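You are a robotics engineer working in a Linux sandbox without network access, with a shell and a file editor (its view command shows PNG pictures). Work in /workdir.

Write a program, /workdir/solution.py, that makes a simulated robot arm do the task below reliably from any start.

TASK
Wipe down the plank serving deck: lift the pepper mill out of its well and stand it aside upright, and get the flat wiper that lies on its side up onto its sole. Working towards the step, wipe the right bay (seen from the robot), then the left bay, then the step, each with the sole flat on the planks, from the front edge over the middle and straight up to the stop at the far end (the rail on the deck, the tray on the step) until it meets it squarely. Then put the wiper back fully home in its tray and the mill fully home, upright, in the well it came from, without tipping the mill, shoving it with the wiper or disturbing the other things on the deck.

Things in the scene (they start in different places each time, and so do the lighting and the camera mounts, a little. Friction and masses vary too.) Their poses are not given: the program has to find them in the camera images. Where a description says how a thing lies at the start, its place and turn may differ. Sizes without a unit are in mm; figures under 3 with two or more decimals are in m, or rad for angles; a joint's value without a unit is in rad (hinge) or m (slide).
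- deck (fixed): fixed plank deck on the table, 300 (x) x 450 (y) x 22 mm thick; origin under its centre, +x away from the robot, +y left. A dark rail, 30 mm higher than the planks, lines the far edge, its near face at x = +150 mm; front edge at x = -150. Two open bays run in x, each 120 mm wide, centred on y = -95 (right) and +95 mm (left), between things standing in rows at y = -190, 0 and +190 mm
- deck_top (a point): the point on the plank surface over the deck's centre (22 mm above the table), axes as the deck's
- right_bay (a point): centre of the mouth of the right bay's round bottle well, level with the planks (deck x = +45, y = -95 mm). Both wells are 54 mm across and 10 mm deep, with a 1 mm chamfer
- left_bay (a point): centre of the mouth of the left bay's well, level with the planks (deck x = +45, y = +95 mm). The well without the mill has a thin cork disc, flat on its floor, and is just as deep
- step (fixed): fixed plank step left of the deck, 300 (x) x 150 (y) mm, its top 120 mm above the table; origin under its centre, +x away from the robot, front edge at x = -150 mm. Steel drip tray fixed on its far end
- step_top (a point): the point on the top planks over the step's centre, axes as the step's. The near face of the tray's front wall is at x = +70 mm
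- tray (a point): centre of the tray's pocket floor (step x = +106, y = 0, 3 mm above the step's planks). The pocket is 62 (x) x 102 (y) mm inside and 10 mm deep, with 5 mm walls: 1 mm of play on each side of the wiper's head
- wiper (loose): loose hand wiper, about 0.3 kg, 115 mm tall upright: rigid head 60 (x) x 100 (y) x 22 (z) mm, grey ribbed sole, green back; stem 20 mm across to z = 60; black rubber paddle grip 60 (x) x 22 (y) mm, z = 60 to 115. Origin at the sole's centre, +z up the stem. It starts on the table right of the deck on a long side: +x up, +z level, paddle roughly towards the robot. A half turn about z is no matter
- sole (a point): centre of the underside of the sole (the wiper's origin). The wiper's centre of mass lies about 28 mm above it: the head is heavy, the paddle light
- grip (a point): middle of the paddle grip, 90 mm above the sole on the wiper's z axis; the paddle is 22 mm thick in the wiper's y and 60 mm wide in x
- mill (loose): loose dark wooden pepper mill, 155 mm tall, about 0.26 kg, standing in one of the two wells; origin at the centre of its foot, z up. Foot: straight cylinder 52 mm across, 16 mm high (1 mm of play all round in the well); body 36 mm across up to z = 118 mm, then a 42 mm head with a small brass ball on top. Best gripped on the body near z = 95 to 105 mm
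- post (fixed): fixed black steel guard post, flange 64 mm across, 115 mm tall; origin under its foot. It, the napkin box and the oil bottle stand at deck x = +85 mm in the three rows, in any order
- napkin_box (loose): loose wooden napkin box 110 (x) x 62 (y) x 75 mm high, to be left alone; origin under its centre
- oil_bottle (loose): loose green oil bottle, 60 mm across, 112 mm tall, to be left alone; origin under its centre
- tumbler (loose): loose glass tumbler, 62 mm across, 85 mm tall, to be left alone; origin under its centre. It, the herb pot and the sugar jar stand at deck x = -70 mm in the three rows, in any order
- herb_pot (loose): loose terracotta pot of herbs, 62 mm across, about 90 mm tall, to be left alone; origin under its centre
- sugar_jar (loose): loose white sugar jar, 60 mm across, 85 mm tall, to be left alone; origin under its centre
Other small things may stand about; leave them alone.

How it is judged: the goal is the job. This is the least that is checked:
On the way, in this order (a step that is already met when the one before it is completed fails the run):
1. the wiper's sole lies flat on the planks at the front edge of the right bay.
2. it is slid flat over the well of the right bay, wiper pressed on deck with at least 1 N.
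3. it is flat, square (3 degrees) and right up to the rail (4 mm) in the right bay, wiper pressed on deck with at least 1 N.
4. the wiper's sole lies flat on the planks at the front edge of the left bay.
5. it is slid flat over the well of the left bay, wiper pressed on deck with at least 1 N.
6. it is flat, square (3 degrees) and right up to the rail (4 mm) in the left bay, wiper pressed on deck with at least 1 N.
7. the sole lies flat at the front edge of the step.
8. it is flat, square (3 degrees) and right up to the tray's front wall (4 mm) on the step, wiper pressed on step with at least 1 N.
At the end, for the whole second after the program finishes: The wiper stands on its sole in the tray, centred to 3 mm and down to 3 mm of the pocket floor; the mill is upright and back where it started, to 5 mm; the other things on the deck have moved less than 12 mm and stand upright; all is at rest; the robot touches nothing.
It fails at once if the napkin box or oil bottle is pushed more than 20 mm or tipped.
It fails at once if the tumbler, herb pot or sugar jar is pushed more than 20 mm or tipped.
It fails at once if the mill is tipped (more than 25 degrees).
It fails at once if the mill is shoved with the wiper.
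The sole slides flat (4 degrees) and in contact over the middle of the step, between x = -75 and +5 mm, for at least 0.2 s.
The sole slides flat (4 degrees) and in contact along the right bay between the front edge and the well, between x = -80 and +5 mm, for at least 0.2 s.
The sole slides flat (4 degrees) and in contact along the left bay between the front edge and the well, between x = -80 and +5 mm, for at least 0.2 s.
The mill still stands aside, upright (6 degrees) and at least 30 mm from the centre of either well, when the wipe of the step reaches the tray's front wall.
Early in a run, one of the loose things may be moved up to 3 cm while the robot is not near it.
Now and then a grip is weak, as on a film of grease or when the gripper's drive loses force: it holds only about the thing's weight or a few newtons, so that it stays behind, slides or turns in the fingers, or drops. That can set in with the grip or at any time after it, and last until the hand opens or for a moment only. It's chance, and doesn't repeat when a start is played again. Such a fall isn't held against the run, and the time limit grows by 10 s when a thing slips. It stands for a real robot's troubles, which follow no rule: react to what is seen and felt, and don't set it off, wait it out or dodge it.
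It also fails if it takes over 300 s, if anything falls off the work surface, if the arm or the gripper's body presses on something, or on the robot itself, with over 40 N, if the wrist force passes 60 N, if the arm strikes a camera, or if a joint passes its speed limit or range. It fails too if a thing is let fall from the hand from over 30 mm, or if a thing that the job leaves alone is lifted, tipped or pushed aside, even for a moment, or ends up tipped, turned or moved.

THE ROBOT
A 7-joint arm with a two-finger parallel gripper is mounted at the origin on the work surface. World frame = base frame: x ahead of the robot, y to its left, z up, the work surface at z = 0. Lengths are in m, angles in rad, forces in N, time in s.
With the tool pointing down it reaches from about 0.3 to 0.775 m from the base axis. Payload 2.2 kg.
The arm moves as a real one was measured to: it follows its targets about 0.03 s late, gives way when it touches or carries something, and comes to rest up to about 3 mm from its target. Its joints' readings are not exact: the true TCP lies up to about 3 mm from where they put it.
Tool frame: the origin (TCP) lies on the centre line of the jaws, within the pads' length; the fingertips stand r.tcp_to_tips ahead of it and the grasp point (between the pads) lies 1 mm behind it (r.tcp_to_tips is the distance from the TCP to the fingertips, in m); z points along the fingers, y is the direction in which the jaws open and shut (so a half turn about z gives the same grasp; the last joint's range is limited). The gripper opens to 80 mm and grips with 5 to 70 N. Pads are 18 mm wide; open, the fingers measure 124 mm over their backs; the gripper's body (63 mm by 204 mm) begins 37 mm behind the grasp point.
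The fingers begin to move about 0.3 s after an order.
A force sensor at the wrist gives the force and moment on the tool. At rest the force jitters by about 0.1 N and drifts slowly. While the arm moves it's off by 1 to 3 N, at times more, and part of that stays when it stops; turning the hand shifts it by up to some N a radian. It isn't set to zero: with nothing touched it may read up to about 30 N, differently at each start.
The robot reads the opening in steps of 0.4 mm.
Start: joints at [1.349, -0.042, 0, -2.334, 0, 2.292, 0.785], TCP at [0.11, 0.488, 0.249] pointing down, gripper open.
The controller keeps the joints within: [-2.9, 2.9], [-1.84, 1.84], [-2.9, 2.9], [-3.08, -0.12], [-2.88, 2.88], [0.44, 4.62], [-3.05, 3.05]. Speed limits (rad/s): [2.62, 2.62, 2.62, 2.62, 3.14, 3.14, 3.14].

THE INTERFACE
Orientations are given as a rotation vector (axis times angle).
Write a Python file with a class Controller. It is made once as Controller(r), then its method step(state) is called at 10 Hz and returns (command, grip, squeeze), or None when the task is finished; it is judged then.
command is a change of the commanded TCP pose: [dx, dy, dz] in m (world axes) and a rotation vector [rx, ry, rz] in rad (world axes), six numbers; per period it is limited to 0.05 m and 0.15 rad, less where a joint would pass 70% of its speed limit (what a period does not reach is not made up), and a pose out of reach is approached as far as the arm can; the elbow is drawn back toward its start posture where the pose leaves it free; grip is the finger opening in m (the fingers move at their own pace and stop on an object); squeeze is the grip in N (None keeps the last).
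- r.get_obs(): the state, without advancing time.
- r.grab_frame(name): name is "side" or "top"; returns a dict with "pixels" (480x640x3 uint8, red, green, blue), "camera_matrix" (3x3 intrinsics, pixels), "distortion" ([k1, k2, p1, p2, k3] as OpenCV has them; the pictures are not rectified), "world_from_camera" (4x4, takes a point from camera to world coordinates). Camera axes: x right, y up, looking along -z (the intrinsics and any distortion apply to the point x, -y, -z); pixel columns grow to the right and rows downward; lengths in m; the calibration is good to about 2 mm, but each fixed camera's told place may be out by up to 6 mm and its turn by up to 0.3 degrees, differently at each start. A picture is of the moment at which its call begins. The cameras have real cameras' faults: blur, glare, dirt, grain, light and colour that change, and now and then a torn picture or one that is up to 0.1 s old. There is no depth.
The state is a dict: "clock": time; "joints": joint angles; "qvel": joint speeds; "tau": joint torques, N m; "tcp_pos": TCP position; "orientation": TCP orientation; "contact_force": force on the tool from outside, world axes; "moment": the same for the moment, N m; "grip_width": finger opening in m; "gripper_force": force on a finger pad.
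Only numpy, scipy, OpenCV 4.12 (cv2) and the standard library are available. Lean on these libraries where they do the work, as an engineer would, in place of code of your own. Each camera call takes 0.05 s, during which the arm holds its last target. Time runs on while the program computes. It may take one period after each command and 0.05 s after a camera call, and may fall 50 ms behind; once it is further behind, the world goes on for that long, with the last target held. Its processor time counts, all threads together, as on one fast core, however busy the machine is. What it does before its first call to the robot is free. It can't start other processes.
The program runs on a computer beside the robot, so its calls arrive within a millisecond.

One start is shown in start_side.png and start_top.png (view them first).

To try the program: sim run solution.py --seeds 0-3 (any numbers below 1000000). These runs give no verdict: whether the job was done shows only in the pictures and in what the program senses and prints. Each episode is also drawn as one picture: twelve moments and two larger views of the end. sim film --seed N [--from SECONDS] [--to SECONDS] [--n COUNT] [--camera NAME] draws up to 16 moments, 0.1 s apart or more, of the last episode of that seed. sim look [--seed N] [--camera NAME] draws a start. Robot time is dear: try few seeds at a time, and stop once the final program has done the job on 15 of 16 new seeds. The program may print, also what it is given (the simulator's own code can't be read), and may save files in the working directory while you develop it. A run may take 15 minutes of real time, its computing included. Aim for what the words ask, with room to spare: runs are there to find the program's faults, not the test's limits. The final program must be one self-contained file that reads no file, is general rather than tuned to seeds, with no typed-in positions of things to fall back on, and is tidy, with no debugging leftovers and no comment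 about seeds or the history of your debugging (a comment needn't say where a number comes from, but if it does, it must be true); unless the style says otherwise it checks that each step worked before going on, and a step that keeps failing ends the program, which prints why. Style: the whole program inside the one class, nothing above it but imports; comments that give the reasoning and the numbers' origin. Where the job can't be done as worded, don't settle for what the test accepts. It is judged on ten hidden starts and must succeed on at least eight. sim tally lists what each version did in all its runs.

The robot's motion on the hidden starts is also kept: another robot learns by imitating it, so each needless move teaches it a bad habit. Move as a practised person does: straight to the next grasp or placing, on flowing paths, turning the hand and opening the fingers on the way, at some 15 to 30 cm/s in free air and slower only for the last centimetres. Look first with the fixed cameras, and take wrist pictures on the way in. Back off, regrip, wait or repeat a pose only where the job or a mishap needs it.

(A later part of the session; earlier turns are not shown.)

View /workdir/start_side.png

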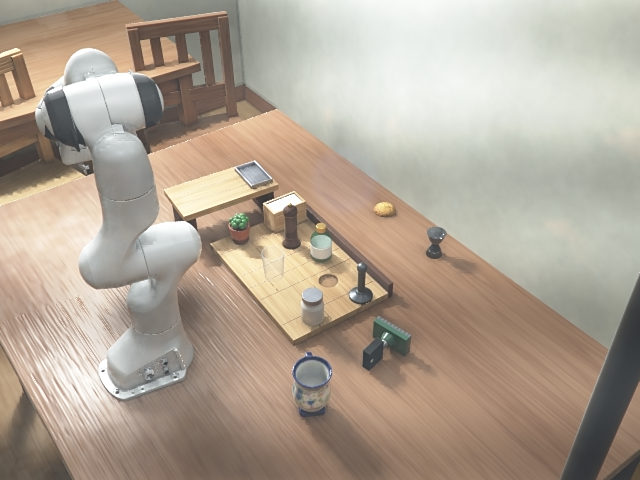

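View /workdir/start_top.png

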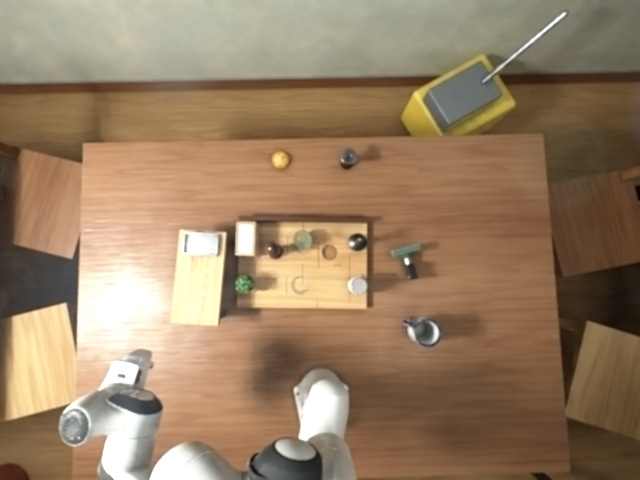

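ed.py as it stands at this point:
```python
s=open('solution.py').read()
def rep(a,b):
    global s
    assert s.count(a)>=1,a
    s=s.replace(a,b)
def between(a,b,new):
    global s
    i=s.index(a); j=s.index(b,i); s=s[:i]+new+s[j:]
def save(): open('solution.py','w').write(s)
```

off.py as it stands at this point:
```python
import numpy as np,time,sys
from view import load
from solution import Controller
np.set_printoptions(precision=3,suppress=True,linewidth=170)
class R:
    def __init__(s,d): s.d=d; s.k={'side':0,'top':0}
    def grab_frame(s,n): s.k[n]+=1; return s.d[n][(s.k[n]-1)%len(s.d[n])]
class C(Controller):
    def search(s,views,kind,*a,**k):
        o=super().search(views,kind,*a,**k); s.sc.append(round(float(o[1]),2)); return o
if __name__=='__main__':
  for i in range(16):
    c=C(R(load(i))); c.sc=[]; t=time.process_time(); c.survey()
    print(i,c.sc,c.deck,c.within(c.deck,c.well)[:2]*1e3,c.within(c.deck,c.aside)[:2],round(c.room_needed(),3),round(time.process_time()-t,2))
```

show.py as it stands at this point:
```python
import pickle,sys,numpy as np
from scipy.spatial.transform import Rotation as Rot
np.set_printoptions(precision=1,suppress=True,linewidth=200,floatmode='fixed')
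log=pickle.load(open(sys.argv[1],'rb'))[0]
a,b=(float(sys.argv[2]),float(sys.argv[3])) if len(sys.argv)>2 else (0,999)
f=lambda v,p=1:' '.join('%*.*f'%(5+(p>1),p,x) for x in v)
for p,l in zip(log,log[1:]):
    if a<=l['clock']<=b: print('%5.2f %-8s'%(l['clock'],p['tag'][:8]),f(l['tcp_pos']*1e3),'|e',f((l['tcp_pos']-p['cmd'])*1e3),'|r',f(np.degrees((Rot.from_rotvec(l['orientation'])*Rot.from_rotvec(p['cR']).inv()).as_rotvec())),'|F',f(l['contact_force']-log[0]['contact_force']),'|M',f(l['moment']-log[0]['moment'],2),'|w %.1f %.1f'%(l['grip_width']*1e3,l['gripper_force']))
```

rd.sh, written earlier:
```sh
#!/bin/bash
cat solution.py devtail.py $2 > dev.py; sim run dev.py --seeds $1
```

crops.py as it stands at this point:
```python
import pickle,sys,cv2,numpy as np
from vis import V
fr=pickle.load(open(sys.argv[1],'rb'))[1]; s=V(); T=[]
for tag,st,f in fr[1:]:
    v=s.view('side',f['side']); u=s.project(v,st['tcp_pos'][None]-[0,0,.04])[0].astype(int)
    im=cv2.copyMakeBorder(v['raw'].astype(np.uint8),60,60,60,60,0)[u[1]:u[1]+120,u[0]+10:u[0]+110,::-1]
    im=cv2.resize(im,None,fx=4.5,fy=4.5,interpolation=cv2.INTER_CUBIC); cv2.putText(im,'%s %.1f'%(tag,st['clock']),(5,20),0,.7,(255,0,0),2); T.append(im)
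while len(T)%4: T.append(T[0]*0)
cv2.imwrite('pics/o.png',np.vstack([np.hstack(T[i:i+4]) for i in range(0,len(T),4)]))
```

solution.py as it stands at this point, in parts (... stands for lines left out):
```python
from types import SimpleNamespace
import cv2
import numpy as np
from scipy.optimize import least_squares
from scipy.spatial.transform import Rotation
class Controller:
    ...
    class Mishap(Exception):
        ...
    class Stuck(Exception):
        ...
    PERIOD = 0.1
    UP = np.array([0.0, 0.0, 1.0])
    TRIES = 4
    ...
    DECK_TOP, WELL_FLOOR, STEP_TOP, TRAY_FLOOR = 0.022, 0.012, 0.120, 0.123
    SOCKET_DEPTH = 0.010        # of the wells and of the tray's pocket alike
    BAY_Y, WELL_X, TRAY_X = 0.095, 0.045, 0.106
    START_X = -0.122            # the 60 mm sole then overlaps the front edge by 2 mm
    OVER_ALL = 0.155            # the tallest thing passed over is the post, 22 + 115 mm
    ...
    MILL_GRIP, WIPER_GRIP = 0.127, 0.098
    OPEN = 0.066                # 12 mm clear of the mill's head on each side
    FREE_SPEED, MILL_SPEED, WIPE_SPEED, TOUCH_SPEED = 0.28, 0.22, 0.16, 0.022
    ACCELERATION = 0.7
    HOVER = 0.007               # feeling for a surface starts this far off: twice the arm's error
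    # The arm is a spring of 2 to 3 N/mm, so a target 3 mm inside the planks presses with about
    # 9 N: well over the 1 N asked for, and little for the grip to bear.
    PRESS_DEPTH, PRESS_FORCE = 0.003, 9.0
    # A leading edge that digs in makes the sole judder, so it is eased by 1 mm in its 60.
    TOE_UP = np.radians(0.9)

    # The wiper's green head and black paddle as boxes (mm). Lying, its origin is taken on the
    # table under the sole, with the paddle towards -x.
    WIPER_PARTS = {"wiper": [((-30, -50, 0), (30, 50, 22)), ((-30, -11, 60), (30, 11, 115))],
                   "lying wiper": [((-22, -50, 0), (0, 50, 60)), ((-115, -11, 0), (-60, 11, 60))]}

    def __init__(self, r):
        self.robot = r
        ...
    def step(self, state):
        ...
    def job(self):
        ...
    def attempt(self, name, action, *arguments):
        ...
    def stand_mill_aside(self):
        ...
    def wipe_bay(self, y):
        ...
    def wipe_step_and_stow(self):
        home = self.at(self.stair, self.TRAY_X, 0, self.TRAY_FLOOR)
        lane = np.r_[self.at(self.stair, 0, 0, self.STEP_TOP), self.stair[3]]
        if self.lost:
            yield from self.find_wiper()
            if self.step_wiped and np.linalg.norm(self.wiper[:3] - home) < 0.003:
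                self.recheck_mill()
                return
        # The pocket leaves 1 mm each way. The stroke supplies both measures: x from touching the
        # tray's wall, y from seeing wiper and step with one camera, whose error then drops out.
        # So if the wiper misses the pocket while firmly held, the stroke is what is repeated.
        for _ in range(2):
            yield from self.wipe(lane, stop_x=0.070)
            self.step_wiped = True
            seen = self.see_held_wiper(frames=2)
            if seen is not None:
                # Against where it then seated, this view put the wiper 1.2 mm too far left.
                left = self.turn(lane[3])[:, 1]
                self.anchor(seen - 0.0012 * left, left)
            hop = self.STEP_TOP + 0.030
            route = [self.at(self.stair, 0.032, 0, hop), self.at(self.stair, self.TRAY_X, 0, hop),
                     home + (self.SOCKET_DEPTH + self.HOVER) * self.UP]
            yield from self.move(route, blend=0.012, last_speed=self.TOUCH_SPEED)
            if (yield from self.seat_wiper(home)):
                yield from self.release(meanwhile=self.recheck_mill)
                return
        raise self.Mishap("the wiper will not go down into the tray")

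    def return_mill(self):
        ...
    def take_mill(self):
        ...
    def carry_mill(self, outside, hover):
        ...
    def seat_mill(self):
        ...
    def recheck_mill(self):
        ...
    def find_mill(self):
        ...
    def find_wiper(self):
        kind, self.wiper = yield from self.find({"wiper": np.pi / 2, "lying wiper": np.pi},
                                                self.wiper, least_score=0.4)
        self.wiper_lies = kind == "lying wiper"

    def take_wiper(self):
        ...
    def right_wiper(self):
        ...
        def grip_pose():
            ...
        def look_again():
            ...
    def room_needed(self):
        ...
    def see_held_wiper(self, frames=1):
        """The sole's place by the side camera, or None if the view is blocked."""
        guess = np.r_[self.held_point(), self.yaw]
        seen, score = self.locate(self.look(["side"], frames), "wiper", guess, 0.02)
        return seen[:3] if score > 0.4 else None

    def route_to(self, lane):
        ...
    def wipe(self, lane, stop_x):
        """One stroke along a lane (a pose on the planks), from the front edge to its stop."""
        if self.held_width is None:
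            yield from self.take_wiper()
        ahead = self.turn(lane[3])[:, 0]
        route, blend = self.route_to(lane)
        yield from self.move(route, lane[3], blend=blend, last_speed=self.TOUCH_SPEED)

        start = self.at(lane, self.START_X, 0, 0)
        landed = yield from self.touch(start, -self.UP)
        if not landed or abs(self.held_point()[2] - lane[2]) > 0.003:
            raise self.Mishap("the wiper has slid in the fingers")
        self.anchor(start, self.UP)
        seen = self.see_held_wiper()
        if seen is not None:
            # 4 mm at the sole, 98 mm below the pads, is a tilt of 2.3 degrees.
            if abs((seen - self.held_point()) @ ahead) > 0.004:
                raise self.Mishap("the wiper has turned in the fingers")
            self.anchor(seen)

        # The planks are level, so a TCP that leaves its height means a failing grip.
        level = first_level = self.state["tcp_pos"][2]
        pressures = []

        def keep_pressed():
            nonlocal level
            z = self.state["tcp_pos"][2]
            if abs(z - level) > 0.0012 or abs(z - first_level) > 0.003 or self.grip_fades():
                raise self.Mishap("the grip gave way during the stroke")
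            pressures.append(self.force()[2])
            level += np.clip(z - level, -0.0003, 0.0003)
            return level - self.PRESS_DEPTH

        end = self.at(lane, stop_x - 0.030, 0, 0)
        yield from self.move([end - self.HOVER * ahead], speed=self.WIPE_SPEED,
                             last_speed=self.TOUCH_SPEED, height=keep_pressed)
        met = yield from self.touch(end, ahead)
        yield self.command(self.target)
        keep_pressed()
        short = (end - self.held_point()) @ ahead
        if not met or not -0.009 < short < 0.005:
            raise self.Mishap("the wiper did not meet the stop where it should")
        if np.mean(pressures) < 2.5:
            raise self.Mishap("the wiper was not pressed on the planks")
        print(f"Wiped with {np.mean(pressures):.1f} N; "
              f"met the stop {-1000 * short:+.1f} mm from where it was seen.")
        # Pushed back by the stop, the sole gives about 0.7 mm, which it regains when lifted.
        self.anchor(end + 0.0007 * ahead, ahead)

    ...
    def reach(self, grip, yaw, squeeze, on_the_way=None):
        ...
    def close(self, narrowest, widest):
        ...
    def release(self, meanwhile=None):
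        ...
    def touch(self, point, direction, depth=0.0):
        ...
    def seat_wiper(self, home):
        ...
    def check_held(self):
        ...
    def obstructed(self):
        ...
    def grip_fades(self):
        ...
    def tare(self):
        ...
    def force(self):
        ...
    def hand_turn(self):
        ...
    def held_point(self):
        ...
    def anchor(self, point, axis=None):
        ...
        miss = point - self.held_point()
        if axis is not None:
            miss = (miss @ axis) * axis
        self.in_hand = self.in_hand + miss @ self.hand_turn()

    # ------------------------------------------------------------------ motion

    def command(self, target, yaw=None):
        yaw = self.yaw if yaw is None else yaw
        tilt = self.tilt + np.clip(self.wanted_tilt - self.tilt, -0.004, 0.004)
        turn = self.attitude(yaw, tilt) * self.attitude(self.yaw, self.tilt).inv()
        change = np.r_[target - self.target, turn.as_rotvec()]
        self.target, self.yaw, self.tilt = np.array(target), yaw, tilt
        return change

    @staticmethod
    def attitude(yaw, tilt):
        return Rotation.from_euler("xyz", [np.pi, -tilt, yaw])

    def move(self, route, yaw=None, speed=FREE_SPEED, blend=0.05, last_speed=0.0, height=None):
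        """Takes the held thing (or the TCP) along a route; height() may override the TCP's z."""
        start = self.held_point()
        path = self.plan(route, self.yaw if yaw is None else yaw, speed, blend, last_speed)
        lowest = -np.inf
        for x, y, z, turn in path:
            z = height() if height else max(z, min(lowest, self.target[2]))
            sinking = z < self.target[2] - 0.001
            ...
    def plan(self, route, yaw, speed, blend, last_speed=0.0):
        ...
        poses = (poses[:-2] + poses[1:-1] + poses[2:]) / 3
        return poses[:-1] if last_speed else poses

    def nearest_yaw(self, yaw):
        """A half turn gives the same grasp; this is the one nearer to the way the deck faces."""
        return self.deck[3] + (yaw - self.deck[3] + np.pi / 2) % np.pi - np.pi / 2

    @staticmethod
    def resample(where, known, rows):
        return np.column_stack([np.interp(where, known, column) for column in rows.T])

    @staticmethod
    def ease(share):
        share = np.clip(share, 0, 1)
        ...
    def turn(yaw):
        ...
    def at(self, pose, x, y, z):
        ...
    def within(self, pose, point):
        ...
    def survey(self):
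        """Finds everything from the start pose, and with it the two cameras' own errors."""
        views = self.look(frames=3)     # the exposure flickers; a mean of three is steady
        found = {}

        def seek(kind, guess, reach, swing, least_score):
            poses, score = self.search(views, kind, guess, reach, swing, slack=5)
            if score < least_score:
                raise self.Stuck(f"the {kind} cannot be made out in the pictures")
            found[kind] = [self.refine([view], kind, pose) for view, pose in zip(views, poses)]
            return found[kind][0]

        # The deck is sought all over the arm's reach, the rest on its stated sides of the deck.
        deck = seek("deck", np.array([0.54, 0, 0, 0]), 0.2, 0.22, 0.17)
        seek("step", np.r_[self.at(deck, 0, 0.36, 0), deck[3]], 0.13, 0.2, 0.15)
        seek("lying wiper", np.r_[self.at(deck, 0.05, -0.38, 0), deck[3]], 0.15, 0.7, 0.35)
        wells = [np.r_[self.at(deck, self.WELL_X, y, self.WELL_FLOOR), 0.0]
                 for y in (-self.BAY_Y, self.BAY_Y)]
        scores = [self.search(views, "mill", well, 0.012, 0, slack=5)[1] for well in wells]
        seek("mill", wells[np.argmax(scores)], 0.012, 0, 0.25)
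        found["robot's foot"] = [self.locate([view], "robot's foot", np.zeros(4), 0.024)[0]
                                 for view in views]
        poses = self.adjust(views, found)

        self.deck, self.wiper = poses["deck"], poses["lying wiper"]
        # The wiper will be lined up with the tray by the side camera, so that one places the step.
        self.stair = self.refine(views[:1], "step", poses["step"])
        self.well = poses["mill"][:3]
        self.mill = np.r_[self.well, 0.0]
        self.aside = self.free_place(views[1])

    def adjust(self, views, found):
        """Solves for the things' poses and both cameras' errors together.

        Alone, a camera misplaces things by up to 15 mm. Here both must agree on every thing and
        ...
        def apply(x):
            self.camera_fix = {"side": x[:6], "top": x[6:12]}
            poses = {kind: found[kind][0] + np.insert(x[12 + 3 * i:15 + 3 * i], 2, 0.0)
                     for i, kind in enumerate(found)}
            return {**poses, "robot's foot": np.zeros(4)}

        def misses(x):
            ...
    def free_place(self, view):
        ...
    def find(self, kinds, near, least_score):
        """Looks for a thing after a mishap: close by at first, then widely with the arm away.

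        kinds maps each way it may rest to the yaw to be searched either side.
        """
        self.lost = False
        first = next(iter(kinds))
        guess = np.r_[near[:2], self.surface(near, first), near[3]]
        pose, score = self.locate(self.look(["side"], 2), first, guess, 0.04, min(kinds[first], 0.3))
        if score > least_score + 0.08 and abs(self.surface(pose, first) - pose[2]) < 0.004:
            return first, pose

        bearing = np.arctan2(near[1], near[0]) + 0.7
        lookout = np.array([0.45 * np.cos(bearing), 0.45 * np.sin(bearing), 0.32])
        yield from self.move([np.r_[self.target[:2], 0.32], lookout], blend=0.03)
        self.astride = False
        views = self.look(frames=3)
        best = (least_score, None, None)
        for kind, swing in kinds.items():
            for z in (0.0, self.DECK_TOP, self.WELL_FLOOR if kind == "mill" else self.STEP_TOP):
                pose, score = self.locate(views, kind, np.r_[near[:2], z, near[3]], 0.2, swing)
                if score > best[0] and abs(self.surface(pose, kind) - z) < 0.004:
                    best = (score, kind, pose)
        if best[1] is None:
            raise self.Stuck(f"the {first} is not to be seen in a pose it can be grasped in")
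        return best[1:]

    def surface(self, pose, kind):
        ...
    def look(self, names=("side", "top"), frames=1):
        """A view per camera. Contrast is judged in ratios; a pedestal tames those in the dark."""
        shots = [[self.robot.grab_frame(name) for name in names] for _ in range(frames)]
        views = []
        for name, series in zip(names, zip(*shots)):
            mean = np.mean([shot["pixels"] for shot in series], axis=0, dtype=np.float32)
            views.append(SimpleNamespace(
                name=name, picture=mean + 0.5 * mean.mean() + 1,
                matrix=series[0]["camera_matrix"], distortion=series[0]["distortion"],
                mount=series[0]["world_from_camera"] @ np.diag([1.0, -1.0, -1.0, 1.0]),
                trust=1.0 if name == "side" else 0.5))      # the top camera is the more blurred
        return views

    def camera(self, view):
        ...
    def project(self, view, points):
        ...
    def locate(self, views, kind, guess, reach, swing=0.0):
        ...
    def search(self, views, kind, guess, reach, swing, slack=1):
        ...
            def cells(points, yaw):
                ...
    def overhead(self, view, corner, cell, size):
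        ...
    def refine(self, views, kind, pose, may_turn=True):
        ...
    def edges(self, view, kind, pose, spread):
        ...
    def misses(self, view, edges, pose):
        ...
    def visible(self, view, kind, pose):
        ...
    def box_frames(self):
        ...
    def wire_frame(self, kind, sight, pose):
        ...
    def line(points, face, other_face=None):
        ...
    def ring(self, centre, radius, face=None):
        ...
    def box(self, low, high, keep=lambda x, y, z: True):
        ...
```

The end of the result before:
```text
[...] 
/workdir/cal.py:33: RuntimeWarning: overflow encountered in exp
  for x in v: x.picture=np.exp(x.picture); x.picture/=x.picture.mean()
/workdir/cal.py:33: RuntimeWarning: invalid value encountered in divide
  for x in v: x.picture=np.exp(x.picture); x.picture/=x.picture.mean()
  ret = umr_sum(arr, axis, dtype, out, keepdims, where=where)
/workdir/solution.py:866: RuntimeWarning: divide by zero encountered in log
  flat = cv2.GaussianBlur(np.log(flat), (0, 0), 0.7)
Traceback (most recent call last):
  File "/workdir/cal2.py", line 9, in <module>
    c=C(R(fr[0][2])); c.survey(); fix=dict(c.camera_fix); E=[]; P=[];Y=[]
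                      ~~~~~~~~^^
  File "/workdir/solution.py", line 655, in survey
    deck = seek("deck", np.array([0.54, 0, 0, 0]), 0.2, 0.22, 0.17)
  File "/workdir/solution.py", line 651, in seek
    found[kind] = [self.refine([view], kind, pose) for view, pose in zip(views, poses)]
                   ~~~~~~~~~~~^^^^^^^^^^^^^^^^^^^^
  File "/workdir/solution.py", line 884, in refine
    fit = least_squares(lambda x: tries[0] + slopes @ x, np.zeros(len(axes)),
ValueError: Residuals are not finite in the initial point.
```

```bash
cd /workdir; python3 - <<'E'
from ed import *
rep("gives about 0.7 mm, which it regains when lifted","gives about 2 mm, which it regains when lifted"); rep("end + 0.0007 * ahead","end + 0.002 * ahead")
rep("wiper 1.2 mm too far left","wiper 1 mm too far left"); rep("seen - 0.0012 * left","seen - 0.001 * left")
rep("    # The wiper's green head","""    # Touching the rail in both bays showed the arm's readings to be turned by this much about
    # the base against the cameras' world. All poses here are in the readings' frame.
    ARM_TWIST = np.radians(0.26)

    # The wiper's green head""")
rep("""mount=series[0]["world_from_camera"] @ np.diag([1.0, -1.0, -1.0, 1.0]),""","""mount=self.turn(self.ARM_TWIST) @ series[0]["world_from_camera"][:3] * [1, -1, -1, 1],""")
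rep("""return {**poses, "robot's foot": np.zeros(4)}""","""return {**poses, "robot's foot": np.array([0, 0, 0, self.ARM_TWIST])}""")
between("        wells = [np.r_","        self.aside = self.free",'''        found["robot's foot"] = [self.locate([view], "robot's foot", np.zeros(4), 0.024)[0]
                                 for view in views]
        poses = self.adjust(views, found)
        self.deck, self.wiper = poses["deck"], poses["lying wiper"]
        # The wiper will be lined up with the tray by the side camera, so that one places the step.
        self.stair = self.refine(views[:1], "step", poses["step"])

        wells = [np.r_[self.at(self.deck, self.WELL_X, y, self.WELL_FLOOR), 0.0]
                 for y in (-self.BAY_Y, self.BAY_Y)]
        scores = [self.search(views, "mill", well, 0.004, 0)[1] for well in wells]
        if max(scores) < 0.25:
            raise self.Stuck("the mill is not seen in either well")
        self.mill = wells[np.argmax(scores)]
        self.well = self.mill[:3]
''')
between("    def command(self","    @staticmethod\n    def attitude",'''    def command(self, target, yaw=None):
        """The change of pose that takes the commanded TCP to target."""
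        before = self.attitude(self.yaw, self.tilt - self.lean(self.target))
        shift = target - self.target
        self.target, self.yaw = np.array(target), self.yaw if yaw is None else yaw
        self.tilt += np.clip(self.wanted_tilt - self.tilt, -0.004, 0.004)
        after = self.attitude(self.yaw, self.tilt - self.lean(self.target))
        return np.r_[shift, (after * before.inv()).as_rotvec()]

    @staticmethod
    def lean(target):
        """At 0.29 m from the base the elbow is at its limit, so there the wrist leans outwards."""
        return np.clip(3.5 * (0.31 - np.linalg.norm(target[:2])), 0.0, 0.1)

''')
rep("return seen[:3] if score > 0.4 else None","return seen[:3] if score > 0.3 else None")
rep("least_score=0.4)","least_score=0.37)")
rep("score > least_score + 0.08 and","score > least_score and")
save()
E
OMP_NUM_THREADS=1 python3 off.py | cut -c1-70
cat > f1.py <<'E'
Dev=Controller
class Controller(Dev):
    # wrong beliefs stand in for things moved by 3 cm
    def survey(self):
        super().survey(); self.wiper=self.wiper+[.018,.024,0,.12]
    def recheck_mill(self):
        self.mill=self.mill+[-.02,.02,0,0]; super().recheck_mill()
E
./rd.sh 11-12 f1.py | grep -v "Wiped\|done$\|drawn"; ./rd.sh 13-15 | grep -v "Wiped\|done$\|drawn"
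```

```text
0 [0.28, 0.38, 0.62, 0.51, 0.58, 0.23, 0.56] [0.48  0.101 0.    0.095]
1 [0.3, 0.45, 0.71, 0.61, 0.59, 0.25, 0.53] [ 0.508 -0.05   0.    -0.0
2 [0.33, 0.46, 0.73, 0.61, 0.43, 0.53, 0.32] [ 0.547 -0.042  0.    -0.
3 [0.28, 0.42, 0.65, 0.57, 0.52, 0.53, 0.16] [ 0.509  0.082  0.    -0.
4 [0.33, 0.49, 0.7, 0.58, 0.49, 0.22, 0.5] [ 0.499 -0.03   0.     0.02
5 [0.33, 0.43, 0.68, 0.57, 0.42, 0.55, 0.2] [ 0.533  0.027  0.    -0.0
6 [0.29, 0.44, 0.78, 0.59, 0.52, 0.3, 0.49] [ 0.438 -0.08   0.    -0.0
7 [0.32, 0.46, 0.72, 0.61, 0.55, 0.58, 0.25] [ 0.446  0.025  0.    -0.
8 [0.33, 0.47, 0.71, 0.6, 0.54, 0.2, 0.51] [ 0.442 -0.012  0.     0.06
9 [0.28, 0.39, 0.61, 0.59, 0.51, 0.21, 0.5] [0.454 0.083 0.    0.059] 
10 [0.33, 0.43, 0.66, 0.56, 0.5, 0.26, 0.45] [ 0.474 -0.035  0.    -0.
11 [0.26, 0.5, 0.7, 0.6, 0.53, 0.53, 0.28] [ 0.482  0.082  0.    -0.04
12 [0.28, 0.21, 0.54, 0.58, 0.51, 0.27, 0.32] [ 0.514  0.089  0.    -0
13 [0.26, 0.46, 0.68, 0.58, 0.58, 0.25, 0.44] [ 0.461  0.127  0.    -0
14 [0.28, 0.45, 0.64, 0.56, 0.51, 0.26, 0.49] [ 0.445 -0.08   0.     0
15 [0.31, 0.49, 0.69, 0.57, 0.54, 0.58, 0.29] [ 0.51   0.096  0.    -0
seed 11: ran (41.24 s, 0.94 s of it while the program computed)
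  peaks (forces smoothed over 0.04 s; joint_speed as a share of its limit): {'wrist_N': 10.89, 'joint_speed': 0.44}
  printed:
       . deck [ 0.514  0.089  0.    -0.087] step [ 0.471  0.423  0.    -0.128] wiper [ 0.081 -0.371  0.   ] -0.01 well [0.045 0.095 0.012] aside [0.21 0.09 0.  ]
       . 9.2 lying wiper 1 score 0.71 d [-17.9 -23.8   0.   -6.7] hand [0. 0. 0.]
    The wiper has moved by 0.030 m.
       . 13.3 wiper 1 score 0.66 d [1.5 1.7 0.  0. ] hand [-3.8  1.1 97.8]
       . 16.6 wiper 1 score 0.43 d [-0.8 -0.3  0.   0. ] hand [-2.5 -0.8 97.4]
       . stroke Fz 9.0 sd 0.6 min 8.1 mu 0.28 cop -6
       . 22.2 wiper 1 score 0.42 d [-1.4  0.3  0.   0. ] hand [-2.7 -0.4 97.4]
       . stroke Fz 8.2 sd 0.4 min 7.5 mu 0.25 cop -23
       . 27.9 wiper 1 score 0.45 d [-1.   0.2  0.   0. ] hand [-3.3 -0.6 97.6]
       . stroke Fz 8.3 sd 0.5 min 7.2 mu 0.27 cop -19
       . 30.1 wiper 1 score 0.49 d [-1.5 -0.6  0.   0. ] hand [-3.7 -0.6 97.6]
       . seat True 0.9 s [0.6 0.3 0.4] [-0.3 -1.   6. ]
       . 32.4 mill 2 score 0.45 d [ 19.9 -18.3   0.    0. ] hand [0. 0. 0.]
    The mill has moved by 0.027 m.
       . seat mill 0.9 s [ 0.6  0.5 -0.4] [-0.8 -0.5  4.8]
       . 39.9 mill 1 score 0.50 d [-0.8 -1.4  0.   0. ] hand [0. 0. 0.]
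    Finished.
    logs/1799223212482442802.pkl q4min -2.83 q4max -1.27
seed 12: ran (46.09 s, 1.04 s of it while the program computed)
  peaks (forces smoothed over 0.04 s; joint_speed as a share of its limit): {'wrist_N': 12.9, 'joint_speed': 0.37}
  printed:
       . deck [ 0.461  0.127  0.    -0.057] step [ 0.416  0.448  0.    -0.098] wiper [ 0.041 -0.341  0.   ] 0.17 well [0.045 0.095 0.012] aside [0.21  0.095 0.   ]
       . 9.2 lying wiper 1 score 0.73 d [-17.9 -24.    0.   -6.9] hand [0. 0. 0.]
    The wiper has moved by 0.030 m.
       . 13.2 wiper 1 score 0.61 d [-0.2  3.   0.   0. ] hand [-4.2  0.9 97.9]
       . 16.4 wiper 1 score 0.54 d [-2.  0.  0.  0.] hand [-4.1 -2.  97.6]
       . stroke Fz 9.7 sd 1.0 min 8.2 mu 0.25 cop -9
       . 21.9 wiper 1 score 0.48 d [-1.7 -0.2  0.   0. ] hand [-4.9 -1.9 97.6]
       . stroke Fz 8.8 sd 0.5 min 7.7 mu 0.25 cop -15
       . 27.5 wiper 1 score 0.66 d [-2.2 -1.4  0.   0. ] hand [-5.4 -1.7 97.9]
       . stroke Fz 8.5 sd 0.6 min 7.3 mu 0.29 cop -9
       . 29.6 wiper 1 score 0.63 d [-1.6  0.6  0.   0. ] hand [-6.5  0.  97.9]
       . seat True 0.9 s [0.7 0.4 0.3] [-0.  -1.4  6.3]
       . 31.9 mill 2 score 0.44 d [ 12.6 -26.7   0.    0. ] hand [0. 0. 0.]
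    The mill has moved by 0.029 m.
       . 37.4 mill 1 score 0.24 d [ 5.1 -1.7  0.   0. ] hand [  0.6   1.3 127.2]
       . 38.6 mill 1 score 0.31 d [0.6 0.4 0.  0. ] hand [  5.1   3.  127.2]
       . 39.8 mill 1 score 0.26 d [ 2.8 -1.5  0.   0. ] hand [  3.1   1.5 127.2]
    41.0 s, mill home: the mill will not go down into its well
       . 41.5 mill 1 score 0.33 d [-1.8 -0.7  0.   0. ] hand [0. 0. 0.]
       . 44.4 mill 2 score 0.22 d [ 46.1 102.8   0.    0. ] hand [0. 0. 0.]
       . 44.4 mill 2 score 0.25 d [42.7 85.7  0.   0. ] hand [0. 0. 0.]
       . 44.4 mill 2 score 0.23 d [43.1 97.1  0.   0. ] hand [0. 0. 0.]
    Stopped: the mill is not to be seen in a pose it can be grasped in.
    logs/1799223219344560968.pkl q4min -2.96 q4max -1.53
2 run
seed 13: ran (41.81 s, 1.01 s of it while the program computed)
  peaks (forces smoothed over 0.04 s; joint_speed as a share of its limit): {'wrist_N': 12.14, 'joint_speed': 0.38}
  printed:
       . deck [ 0.482  0.082  0.    -0.043] step [ 0.421  0.415  0.    -0.1  ] wiper [ 0.084 -0.367  0.   ] 0.33 well [ 0.045 -0.095  0.012] aside [ 0.21 -0.1   0.  ]
       . 9.3 lying wiper 1 score 0.78 d [0.  0.  0.  0.1] hand [0. 0. 0.]
       . 13.4 wiper 1 score 0.63 d [4.3 0.8 0.  0. ] hand [-4.4  0.9 97.7]
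       . 16.7 wiper 1 score 0.53 d [0.3 1.9 0.  0. ] hand [-0.   1.4 97.3]
       . stroke Fz 10.2 sd 0.9 min 8.7 mu 0.27 cop -10
       . 22.3 wiper 1 score 0.50 d [-0.9  0.3  0.   0. ] hand [ 1.2 -0.6 97.3]
       . stroke Fz 9.2 sd 0.7 min 7.9 mu 0.31 cop -6
       . 27.9 wiper 1 score 0.63 d [-0.7  0.4  0.   0. ] hand [ 1.1 -0.9 97.5]
       . stroke Fz 9.2 sd 0.6 min 8.0 mu 0.32 cop 2
       . 30.1 wiper 1 score 0.61 d [-1.9 -0.7  0.   0. ] hand [ 1.  -1.2 97.5]
       . seat True 0.9 s [0.8 0.2 0.4] [-0.1 -1.5  6.9]
       . 32.4 mill 2 score 0.50 d [-1.8 -1.1  0.   0. ] hand [0. 0. 0.]
       . seat mill 0.9 s [ 1.2  0.  -0.3] [-0.4 -0.1  6. ]
       . 40.5 mill 1 score 0.48 d [-1.1 -1.1  0.   0. ] hand [0. 0. 0.]
    Finished.
    logs/1799223250575803576.pkl q4min -2.94 q4max -1.63
seed 14: ran (41.48 s, 0.98 s of it while the program computed)
  peaks (forces smoothed over 0.04 s; joint_speed as a share of its limit): {'wrist_N': 13.24, 'joint_speed': 0.48}
  printed:
       . deck [ 0.445 -0.08   0.     0.079] step [0.37  0.238 0.    0.099] wiper [ 0.086 -0.373  0.   ] 0.24 well [0.045 0.095 0.012] aside [0.21  0.095 0.   ]
       . 9.7 lying wiper 1 score 0.68 d [0.2 0.2 0.  0.1] hand [0. 0. 0.]
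       . 13.7 wiper 1 score 0.64 d [0.8 4.5 0.  0. ] hand [-4.4  0.8 97.7]
       . 17.1 wiper 1 score 0.46 d [-1.9 -1.   0.   0. ] hand [-2.3 -3.2 97.2]
       . stroke Fz 8.8 sd 0.6 min 7.8 mu 0.25 cop -20
       . 22.6 wiper 1 score 0.44 d [-1.4  0.2  0.   0. ] hand [-3.5 -2.4 97. ]
       . stroke Fz 9.9 sd 0.9 min 8.6 mu 0.26 cop -12
       . 28.3 wiper 1 score 0.53 d [-2.8 -0.8  0.   0. ] hand [-3.9 -2.7 96.7]
       . stroke Fz 9.9 sd 0.3 min 9.5 mu 0.22 cop -19
       . 30.4 wiper 1 score 0.58 d [-0.6 -1.   0.   0. ] hand [-6.2 -2.2 96.7]
       . seat True 0.9 s [0.7 0.1 0.6] [-0.3 -0.8  6.4]
       . 32.7 mill 2 score 0.45 d [-1.1  0.8  0.   0. ] hand [0. 0. 0.]
       . seat mill 0.9 s [ 1.1 -0.2 -0.3] [-0.3  0.1  5.5]
       . 40.1 mill 1 score 0.47 d [-1.1 -1.7  0.   0. ] hand [0. 0. 0.]
    Finished.
    logs/1799223251374782166.pkl q4min -3.02 q4max -1.38
seed 15: ran (41.5 s, 1.0 s of it while the program computed)
  peaks (forces smoothed over 0.04 s; joint_speed as a share of its limit): {'wrist_N': 10.92, 'joint_speed': 0.4}
  printed:
       . deck [ 0.51   0.096  0.    -0.088] step [ 0.486  0.415  0.    -0.106] wiper [ 0.052 -0.378  0.   ] 0.11 well [ 0.045 -0.095  0.012] aside [ 0.21  -0.095  0.   ]
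       . 9.3 lying wiper 1 score 0.75 d [ 0.1  0.2  0.  -0. ] hand [0. 0. 0.]
       . 13.3 wiper 1 score 0.61 d [-0.3  1.8  0.   0. ] hand [-4.2  1.  97.6]
       . 16.6 wiper 1 score 0.49 d [-0.   0.2  0.   0. ] hand [-4.4 -0.8 97.3]
       . stroke Fz 9.5 sd 0.8 min 8.2 mu 0.24 cop -12
       . 22.1 wiper 1 score 0.50 d [-0.5 -0.5  0.   0. ] hand [-3.9 -1.  97.3]
       . stroke Fz 8.7 sd 0.5 min 7.4 mu 0.23 cop -21
       . 27.7 wiper 1 score 0.63 d [-0.5 -0.6  0.   0. ] hand [-3.8 -0.5 97.6]
       . stroke Fz 8.7 sd 0.6 min 7.3 mu 0.29 cop -10
       . 29.9 wiper 1 score 0.57 d [-1.5  0.4  0.   0. ] hand [-3.7  0.2 97.6]
       . seat True 0.9 s [0.8 0.3 0.3] [-0.1 -1.4  6.3]
       . 32.1 mill 2 score 0.50 d [-2.1 -0.4  0.   0. ] hand [0. 0. 0.]
       . seat mill 0.9 s [ 1.2  0.  -0.3] [-0.8 -0.3  5.9]
       . 40.1 mill 1 score 0.45 d [-0.9 -1.4  0.   0. ] hand [0. 0. 0.]
    Finished.
    logs/1799223250811475237.pkl q4min -2.84 q4max -1.39
3 run
```

```bash
cd /workdir; cat > mz.py <<'E'
import pickle,sys,numpy as np,cv2
from solution import *
from off import R
T=[]
for fn in sys.argv[1:]:
  log,fr,info=pickle.load(open(fn,'rb'))
  for f in [f for f in fr if f[0]=='mill']:
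   for n in f[2]:
    c=Controller(R(f[2])); c.camera_fix=f[3][2]; v=c.look([n],len(f[2][n]))[0]; pose=f[3][1]
    u=c.project(v,f[3][0][None,:3]+[0,0,.07])[0].astype(int); Z=5; sl=np.s_[u[1]-45:u[1]+45,u[0]-35:u[0]+35]
    g=cv2.resize(np.mean([a['pixels'] for a in f[2][n]],0).astype(np.uint8)[sl][...,::-1],None,fx=Z,fy=Z,interpolation=cv2.INTER_CUBIC)
    for a in c.project(v,c.visible(v,'mill',pose).mean(1)+pose[:3]): cv2.circle(g,((a-u+[35.5,45.5])*Z-.5).round().astype(int),2,(0,0,255),-1)
    cv2.putText(g,'%.1f'%f[1]['clock'],(5,20),0,.7,(255,0,0),2); T.append(g)
while len(T)%5: T.append(T[0]*0)
cv2.imwrite('pics/o.png',np.vstack([np.hstack(T[i:i+5]) for i in range(0,len(T),5)]))
E
python3 mz.py logs/1799223219344560968.pkl logs/1799223054995354669.pkl; python3 show.py logs/1799223219344560968.pkl 34.5 41.2 | cut -c1-150
```

View /workdir/pics/o.png

```text
34.53 reach    668.8 203.7 127.8 |e  -0.4   0.6   0.1 |r  -0.0   0.1  -0.1 |F   0.0   0.7  -0.1 |M  -0.02   0.04   0.25 |w 66.0 0.0
34.63 reach    668.8 203.8 127.3 |e  -0.4   0.7   0.3 |r   0.0   0.1  -0.1 |F   0.3   0.8   0.3 |M  -0.00   0.03   0.26 |w 66.0 0.0
34.73 close    668.9 203.7 127.3 |e  -0.3   0.6   0.3 |r   0.0   0.1  -0.1 |F   0.3   0.5   0.4 |M  -0.02   0.04   0.25 |w 66.0 0.0
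34.83 close    668.9 203.6 127.2 |e  -0.3   0.6   0.2 |r   0.0   0.1  -0.1 |F   0.5   0.6   0.3 |M   0.00   0.05   0.24 |w 59.6 0.0
34.93 close    668.9 203.6 127.2 |e  -0.3   0.6   0.2 |r   0.1   0.1  -0.0 |F  -0.1   0.7   0.4 |M   0.01   0.06   0.26 |w 50.2 0.0
35.03 close    669.0 204.0 127.3 |e  -0.3   0.9   0.3 |r   0.1   0.1  -0.0 |F   0.5   1.5   1.0 |M   0.16   0.00   0.26 |w 40.3 0.3
35.13 close    668.9 204.2 127.2 |e  -0.3   1.1   0.2 |r   0.1   0.1   0.0 |F   0.0   1.1   0.3 |M   0.07   0.04   0.26 |w 34.8 39.7
35.23 move     669.0 204.1 127.2 |e  -0.2   1.0  -0.9 |r   0.1   0.1  -0.0 |F   0.1   1.1  -0.0 |M   0.12   0.05   0.26 |w 34.8 39.7
35.33 move     669.3 203.8 128.0 |e   0.1   0.7  -4.4 |r   0.1   0.0  -0.0 |F   0.3   0.4  -3.2 |M  -0.02   0.06   0.25 |w 34.8 39.7
35.43 move     669.7 203.8 134.1 |e   0.6   0.5  -8.2 |r   0.1  -0.1  -0.0 |F   0.4   0.8  -3.4 |M  -0.02   0.05   0.26 |w 34.8 39.7
35.53 move     669.7 204.4 149.3 |e   0.8   0.7  -8.5 |r   0.1  -0.1  -0.0 |F  -0.0   1.4  -2.7 |M  -0.00   0.05   0.24 |w 34.8 39.7
35.63 move     668.6 205.0 169.2 |e   1.6   0.8  -5.4 |r   0.2  -0.1  -0.0 |F   0.5  -0.1  -2.5 |M  -0.02   0.03   0.24 |w 34.8 39.7
35.73 move     664.9 205.6 185.6 |e   3.9   0.6  -2.3 |r   0.2   0.0  -0.0 |F   1.0  -0.0  -1.5 |M  -0.03  -0.01   0.26 |w 34.8 39.7
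35.83 move     655.1 206.6 194.0 |e   6.8   0.2  -0.8 |r   0.2   0.3  -0.0 |F   1.9   0.6  -1.6 |M  -0.03  -0.11   0.25 |w 34.8 39.7
35.93 move     638.4 208.6 196.0 |e   8.0   0.3  -1.1 |r   0.1   0.6  -0.0 |F   0.8   0.4  -1.9 |M  -0.05  -0.03   0.26 |w 34.8 39.7
36.03 move     617.7 211.8 195.9 |e   8.0   1.3  -1.3 |r   0.1   0.5   0.0 |F   0.8   1.9  -2.0 |M   0.01   0.02   0.24 |w 34.8 39.7
36.13 move     595.5 214.1 195.7 |e   7.0   1.5  -1.5 |r   0.0   0.5   0.0 |F   0.5   1.1  -3.0 |M   0.00   0.06   0.26 |w 34.8 39.7
36.23 move     574.3 215.8 195.9 |e   6.9   1.0  -1.3 |r   0.0   0.5   0.0 |F   1.1   0.7  -1.6 |M  -0.03   0.06   0.24 |w 34.8 39.7
36.33 move     553.5 217.8 195.8 |e   6.6   0.8  -1.1 |r   0.0   0.5   0.0 |F   0.4   1.7  -2.8 |M  -0.05   0.05   0.26 |w 34.8 39.7
36.43 move     534.2 219.8 194.6 |e   4.6   1.1   0.2 |r   0.0   0.5   0.0 |F   0.1   1.3  -2.0 |M   0.01   0.12   0.25 |w 34.8 39.7
36.53 move     519.5 221.1 190.0 |e   1.6   1.1   2.2 |r   0.0   0.4   0.0 |F  -0.7   1.3  -0.8 |M   0.02   0.18   0.24 |w 34.8 39.7
36.63 move     511.6 221.0 180.6 |e  -0.8   0.5   2.6 |r   0.0   0.4  -0.0 |F  -0.8   0.9  -2.2 |M   0.00   0.14   0.26 |w 34.8 39.7
36.73 move     509.3 220.4 169.8 |e  -1.6  -0.3   1.7 |r   0.0   0.3  -0.0 |F   0.0   0.5  -2.3 |M  -0.07   0.10   0.26 |w 34.8 39.7
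36.83 move     509.7 220.6 160.6 |e  -1.1  -0.1  -0.4 |r   0.0   0.3  -0.0 |F   0.2   1.2  -2.7 |M  -0.01   0.06   0.24 |w 34.8 39.7
36.93 move     510.2 220.8 155.5 |e  -0.7   0.1  -1.2 |r   0.1   0.3  -0.0 |F   0.1   1.1  -2.7 |M  -0.02   0.05   0.26 |w 34.8 39.7
37.03 touch    510.4 220.9 153.8 |e  -1.0   0.3  -0.7 |r   0.1   0.3  -0.0 |F   0.4   1.1  -2.0 |M  -0.01   0.05   0.26 |w 34.8 39.7
37.13 touch    510.5 220.9 152.7 |e  -1.3   0.5   0.4 |r   0.1   0.2  -0.0 |F   0.4   1.3  -1.5 |M  -0.02   0.05   0.26 |w 34.8 39.7
37.23 touch    510.6 220.9 150.3 |e  -1.6   0.7   0.1 |r   0.1   0.3  -0.0 |F   0.2   1.1  -1.8 |M   0.00   0.06   0.25 |w 34.8 39.7
37.33 touch    511.2 221.1 148.6 |e  -1.3   0.9   0.7 |r   0.1   0.2  -0.0 |F   0.3   0.7  -0.0 |M   0.00   0.09   0.25 |w 34.8 39.7
37.43 touch    511.4 221.1 148.5 |e  -1.1   1.0   2.7 |r   0.1   0.1  -0.0 |F  -1.0   0.6   4.7 |M  -0.08   0.33   0.24 |w 34.8 39.7
37.63 move     511.5 221.1 148.5 |e  -0.9   0.9   1.9 |r   0.1   0.1  -0.0 |F  -1.2   0.4   4.3 |M  -0.13   0.29   0.24 |w 34.8 39.7
37.73 move     511.6 221.2 148.6 |e  -0.0   0.6  -0.6 |r   0.1   0.1  -0.0 |F  -0.5   0.5   1.3 |M  -0.15   0.22   0.24 |w 34.8 39.6
37.83 move     511.4 221.4 149.2 |e   1.4   0.0  -3.5 |r   0.1   0.1  -0.0 |F   0.5   0.3  -2.7 |M  -0.03   0.02   0.26 |w 34.8 39.7
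37.93 move     509.9 222.3 151.9 |e   1.8   0.2  -3.4 |r   0.1   0.1  -0.0 |F   0.0   0.4  -3.1 |M  -0.02   0.04   0.24 |w 34.8 39.7
38.03 move     507.7 223.2 155.1 |e   0.9   0.7  -1.0 |r   0.1   0.1  -0.0 |F  -0.2   0.7  -1.8 |M  -0.01   0.08   0.26 |w 34.8 39.7
38.13 move     506.3 223.2 155.3 |e  -0.1   0.6  -0.9 |r   0.1   0.2  -0.0 |F   0.2   1.2  -2.6 |M  -0.02   0.05   0.25 |w 34.8 39.7
38.23 touch    505.5 222.9 154.3 |e  -1.1   0.6   0.3 |r   0.1   0.3  -0.0 |F  -0.0   0.6  -2.3 |M  -0.03   0.07   0.25 |w 34.8 39.7
38.33 touch    505.6 222.9 152.2 |e  -1.6   0.7   0.5 |r   0.1   0.3  -0.0 |F   0.2   0.9  -2.2 |M  -0.01   0.05   0.26 |w 34.8 39.7
38.43 touch    506.0 222.7 149.2 |e  -1.8   0.7  -0.4 |r   0.1   0.3  -0.1 |F  -0.1   1.1  -2.1 |M   0.01   0.05   0.26 |w 34.8 39.7
38.53 touch    506.7 222.6 148.3 |e  -1.4   0.7   0.9 |r   0.1   0.2  -0.1 |F  -0.6   0.3   0.1 |M  -0.06   0.20   0.24 |w 34.8 39.7
38.63 touch    506.8 222.6 148.1 |e  -1.4   0.6   2.9 |r   0.1   0.2  -0.1 |F  -1.8   0.1   5.4 |M  -0.20   0.44   0.24 |w 34.8 39.7
38.83 move     506.9 222.6 148.1 |e  -1.1   0.6   2.2 |r   0.1   0.1  -0.1 |F  -1.8   0.1   4.7 |M  -0.25   0.43   0.22 |w 34.8 39.7
38.93 move     507.0 222.7 148.2 |e  -0.7   0.6  -0.1 |r   0.1   0.1  -0.1 |F  -1.2  -0.1   2.3 |M  -0.29   0.35   0.23 |w 34.8 39.7
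39.03 move     507.2 222.7 148.7 |e  -0.4   0.7  -3.2 |r   0.1   0.1  -0.1 |F   0.1   0.7  -2.7 |M  -0.02   0.06   0.25 |w 34.8 39.7
39.13 move     507.4 222.8 151.0 |e  -0.3   1.2  -3.9 |r   0.1   0.0  -0.1 |F  -0.1   0.9  -2.9 |M  -0.01   0.05   0.26 |w 34.8 39.7
39.23 move     507.5 222.6 154.4 |e  -0.5   1.3  -1.7 |r   0.1   0.0  -0.1 |F   0.2   0.8  -1.9 |M   0.00   0.06   0.26 |w 34.8 39.7
39.33 move     507.6 222.1 155.2 |e  -0.7   1.1  -1.0 |r   0.1   0.1  -0.2 |F   0.1   0.3  -2.3 |M  -0.06   0.09   0.25 |w 34.8 39.7
39.43 touch    507.5 221.7 154.4 |e  -1.1   1.2   0.5 |r   0.1   0.1  -0.2 |F   0.1   0.9  -1.7 |M  -0.00   0.05   0.25 |w 34.8 39.7
39.53 touch    507.4 221.0 152.0 |e  -1.7   0.8   0.2 |r  -0.0   0.3  -0.2 |F  -0.1   0.9  -2.5 |M  -0.02   0.08   0.26 |w 34.8 39.7
39.63 touch    507.9 220.7 149.2 |e  -1.8   0.5  -0.4 |r   0.0   0.2  -0.2 |F   0.2   0.4  -2.0 |M  -0.01   0.04   0.25 |w 34.8 39.7
39.73 touch    508.5 220.9 148.4 |e  -1.2   0.7   1.0 |r   0.1   0.1  -0.2 |F  -0.4   0.8   0.9 |M  -0.04   0.12   0.26 |w 34.8 39.7
39.83 touch    508.6 221.0 148.2 |e  -1.1   0.7   3.0 |r   0.1   0.1  -0.2 |F  -1.5   0.4   5.5 |M  -0.21   0.38   0.23 |w 34.8 39.7
40.03 move     508.7 221.0 148.2 |e  -0.9   0.7   2.3 |r   0.1   0.1  -0.2 |F  -1.6   0.0   5.1 |M  -0.26   0.37   0.23 |w 34.8 39.6
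40.13 move     508.9 221.1 148.4 |e  -0.5   0.6   0.1 |r   0.1   0.1  -0.2 |F  -1.0   0.5   2.0 |M  -0.14   0.25   0.24 |w 34.8 39.7
40.23 move     509.1 221.2 148.7 |e  -0.1   0.6  -3.0 |r   0.1   0.0  -0.2 |F  -0.1   1.0  -2.4 |M  -0.01   0.04   0.24 |w 34.8 39.7
40.33 move     509.0 221.1 150.7 |e  -0.1   0.7  -4.0 |r   0.1   0.0  -0.2 |F  -0.0   0.8  -3.0 |M  -0.02   0.06   0.25 |w 34.8 39.7
40.43 move     509.1 221.2 154.1 |e  -0.3   0.9  -1.8 |r   0.1   0.0  -0.2 |F   0.3   0.8  -2.0 |M   0.00   0.07   0.25 |w 34.8 39.7
40.53 move     509.0 221.1 155.2 |e  -0.6   1.0  -1.0 |r   0.1   0.1  -0.2 |F   0.1   0.4  -2.3 |M  -0.01   0.04   0.25 |w 34.8 39.7
40.63 touch    508.8 220.9 154.4 |e  -1.1   1.2   0.4 |r   0.1   0.1  -0.1 |F   0.0   0.9  -1.6 |M   0.01   0.05   0.25 |w 34.8 39.7
40.73 touch    508.6 220.2 152.0 |e  -1.6   0.8   0.2 |r  -0.0   0.3  -0.2 |F  -0.1   0.8  -2.1 |M  -0.02   0.10   0.26 |w 34.8 39.7
40.83 touch    509.2 219.8 149.2 |e  -1.7   0.4  -0.4 |r  -0.0   0.2  -0.2 |F   0.4   1.0  -2.3 |M  -0.02   0.05   0.26 |w 34.8 39.7
40.93 touch    509.9 220.1 148.6 |e  -1.4   0.5   1.2 |r   0.0   0.1  -0.2 |F  -1.1   0.7   1.1 |M  -0.16   0.21   0.24 |w 34.8 39.7
41.03 touch    510.0 220.1 148.4 |e  -1.2   0.6   3.2 |r   0.0   0.1  -0.2 |F  -1.6   0.4   6.0 |M  -0.26   0.44   0.23 |w 34.8 39.6
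41.13 release  510.1 220.2 148.5 |e   0.1   0.1   0.1 |r   0.0   0.1  -0.2 |F  -1.2   0.1   2.7 |M  -0.26   0.32   0.24 |w 34.8 39.6
```

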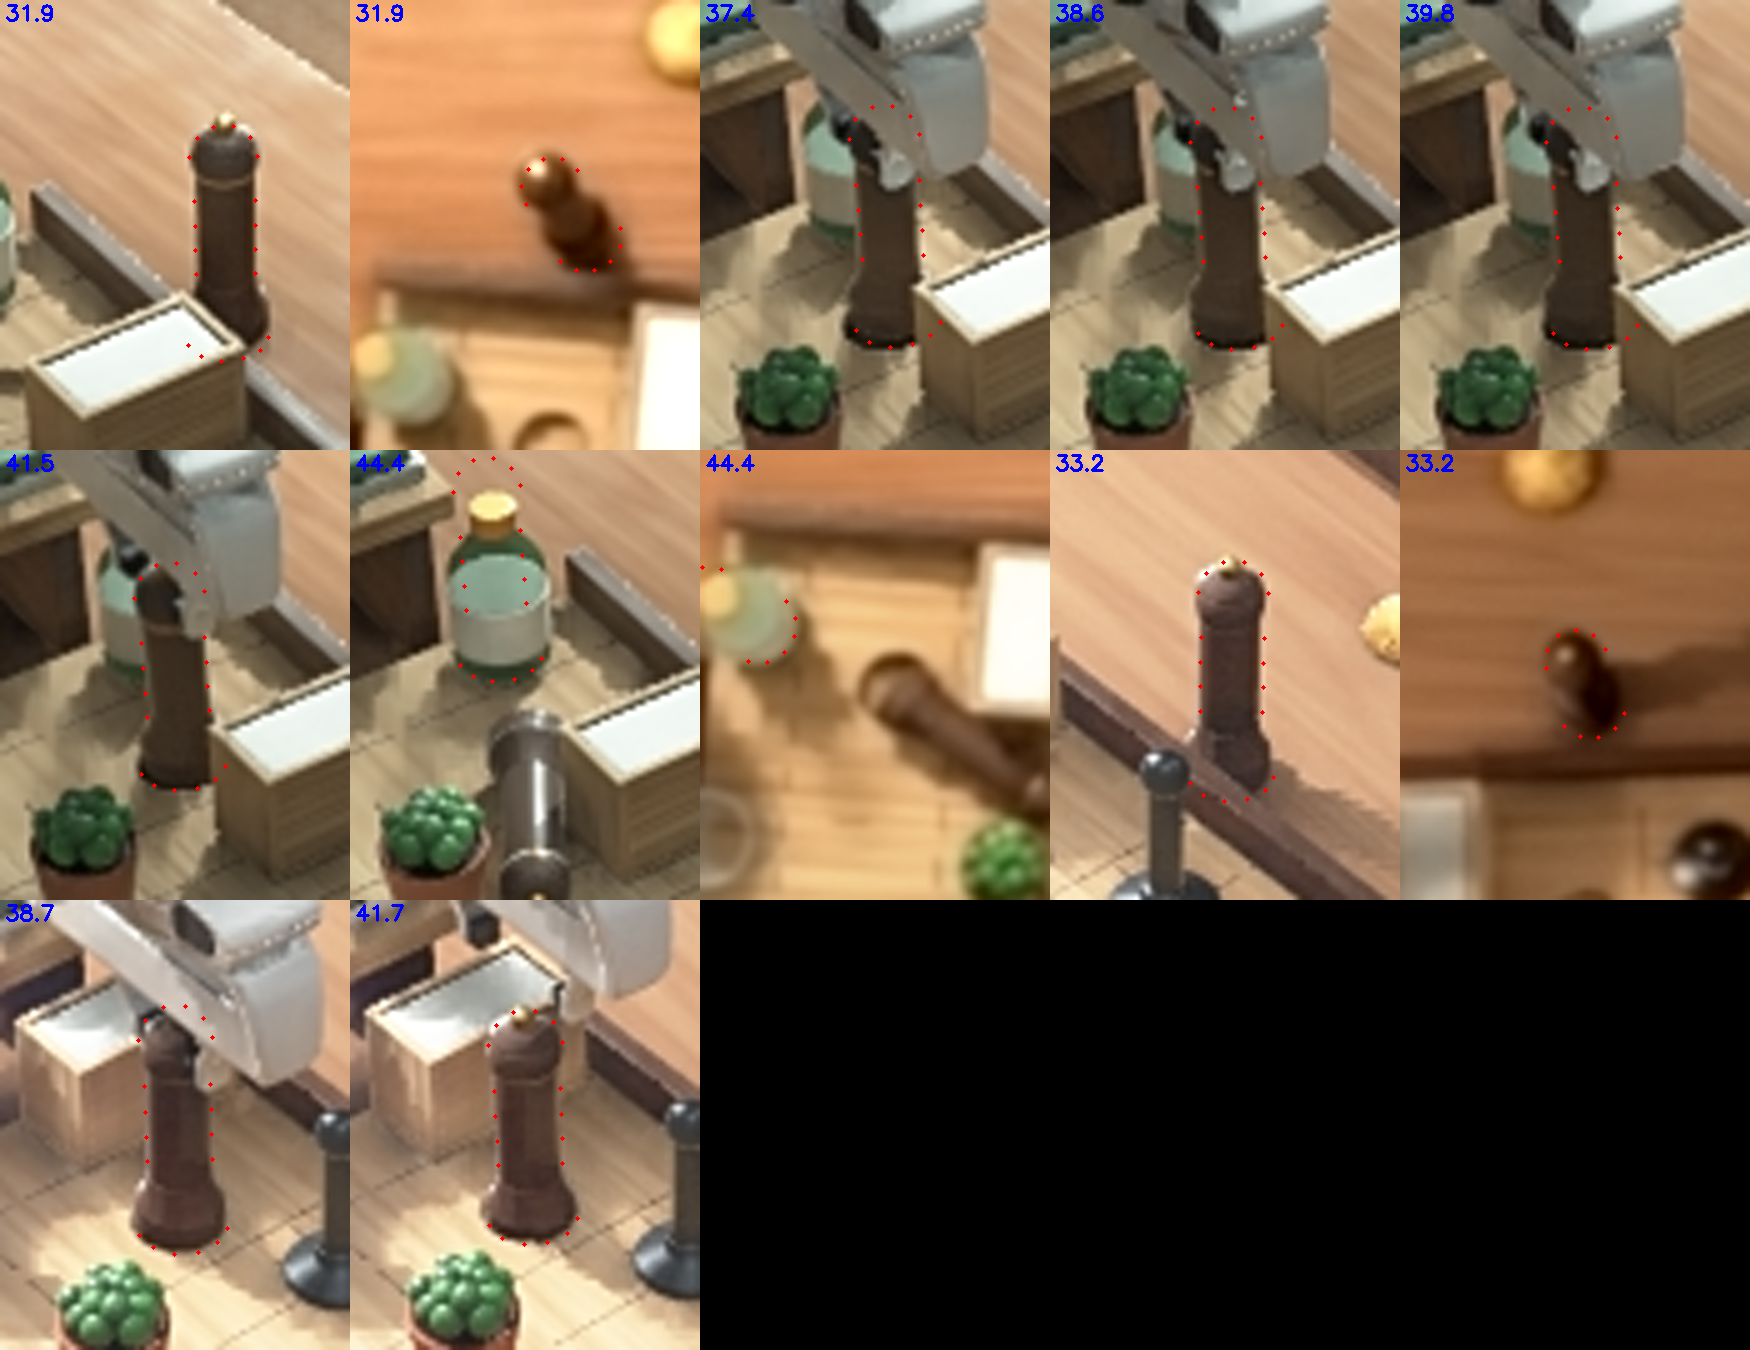

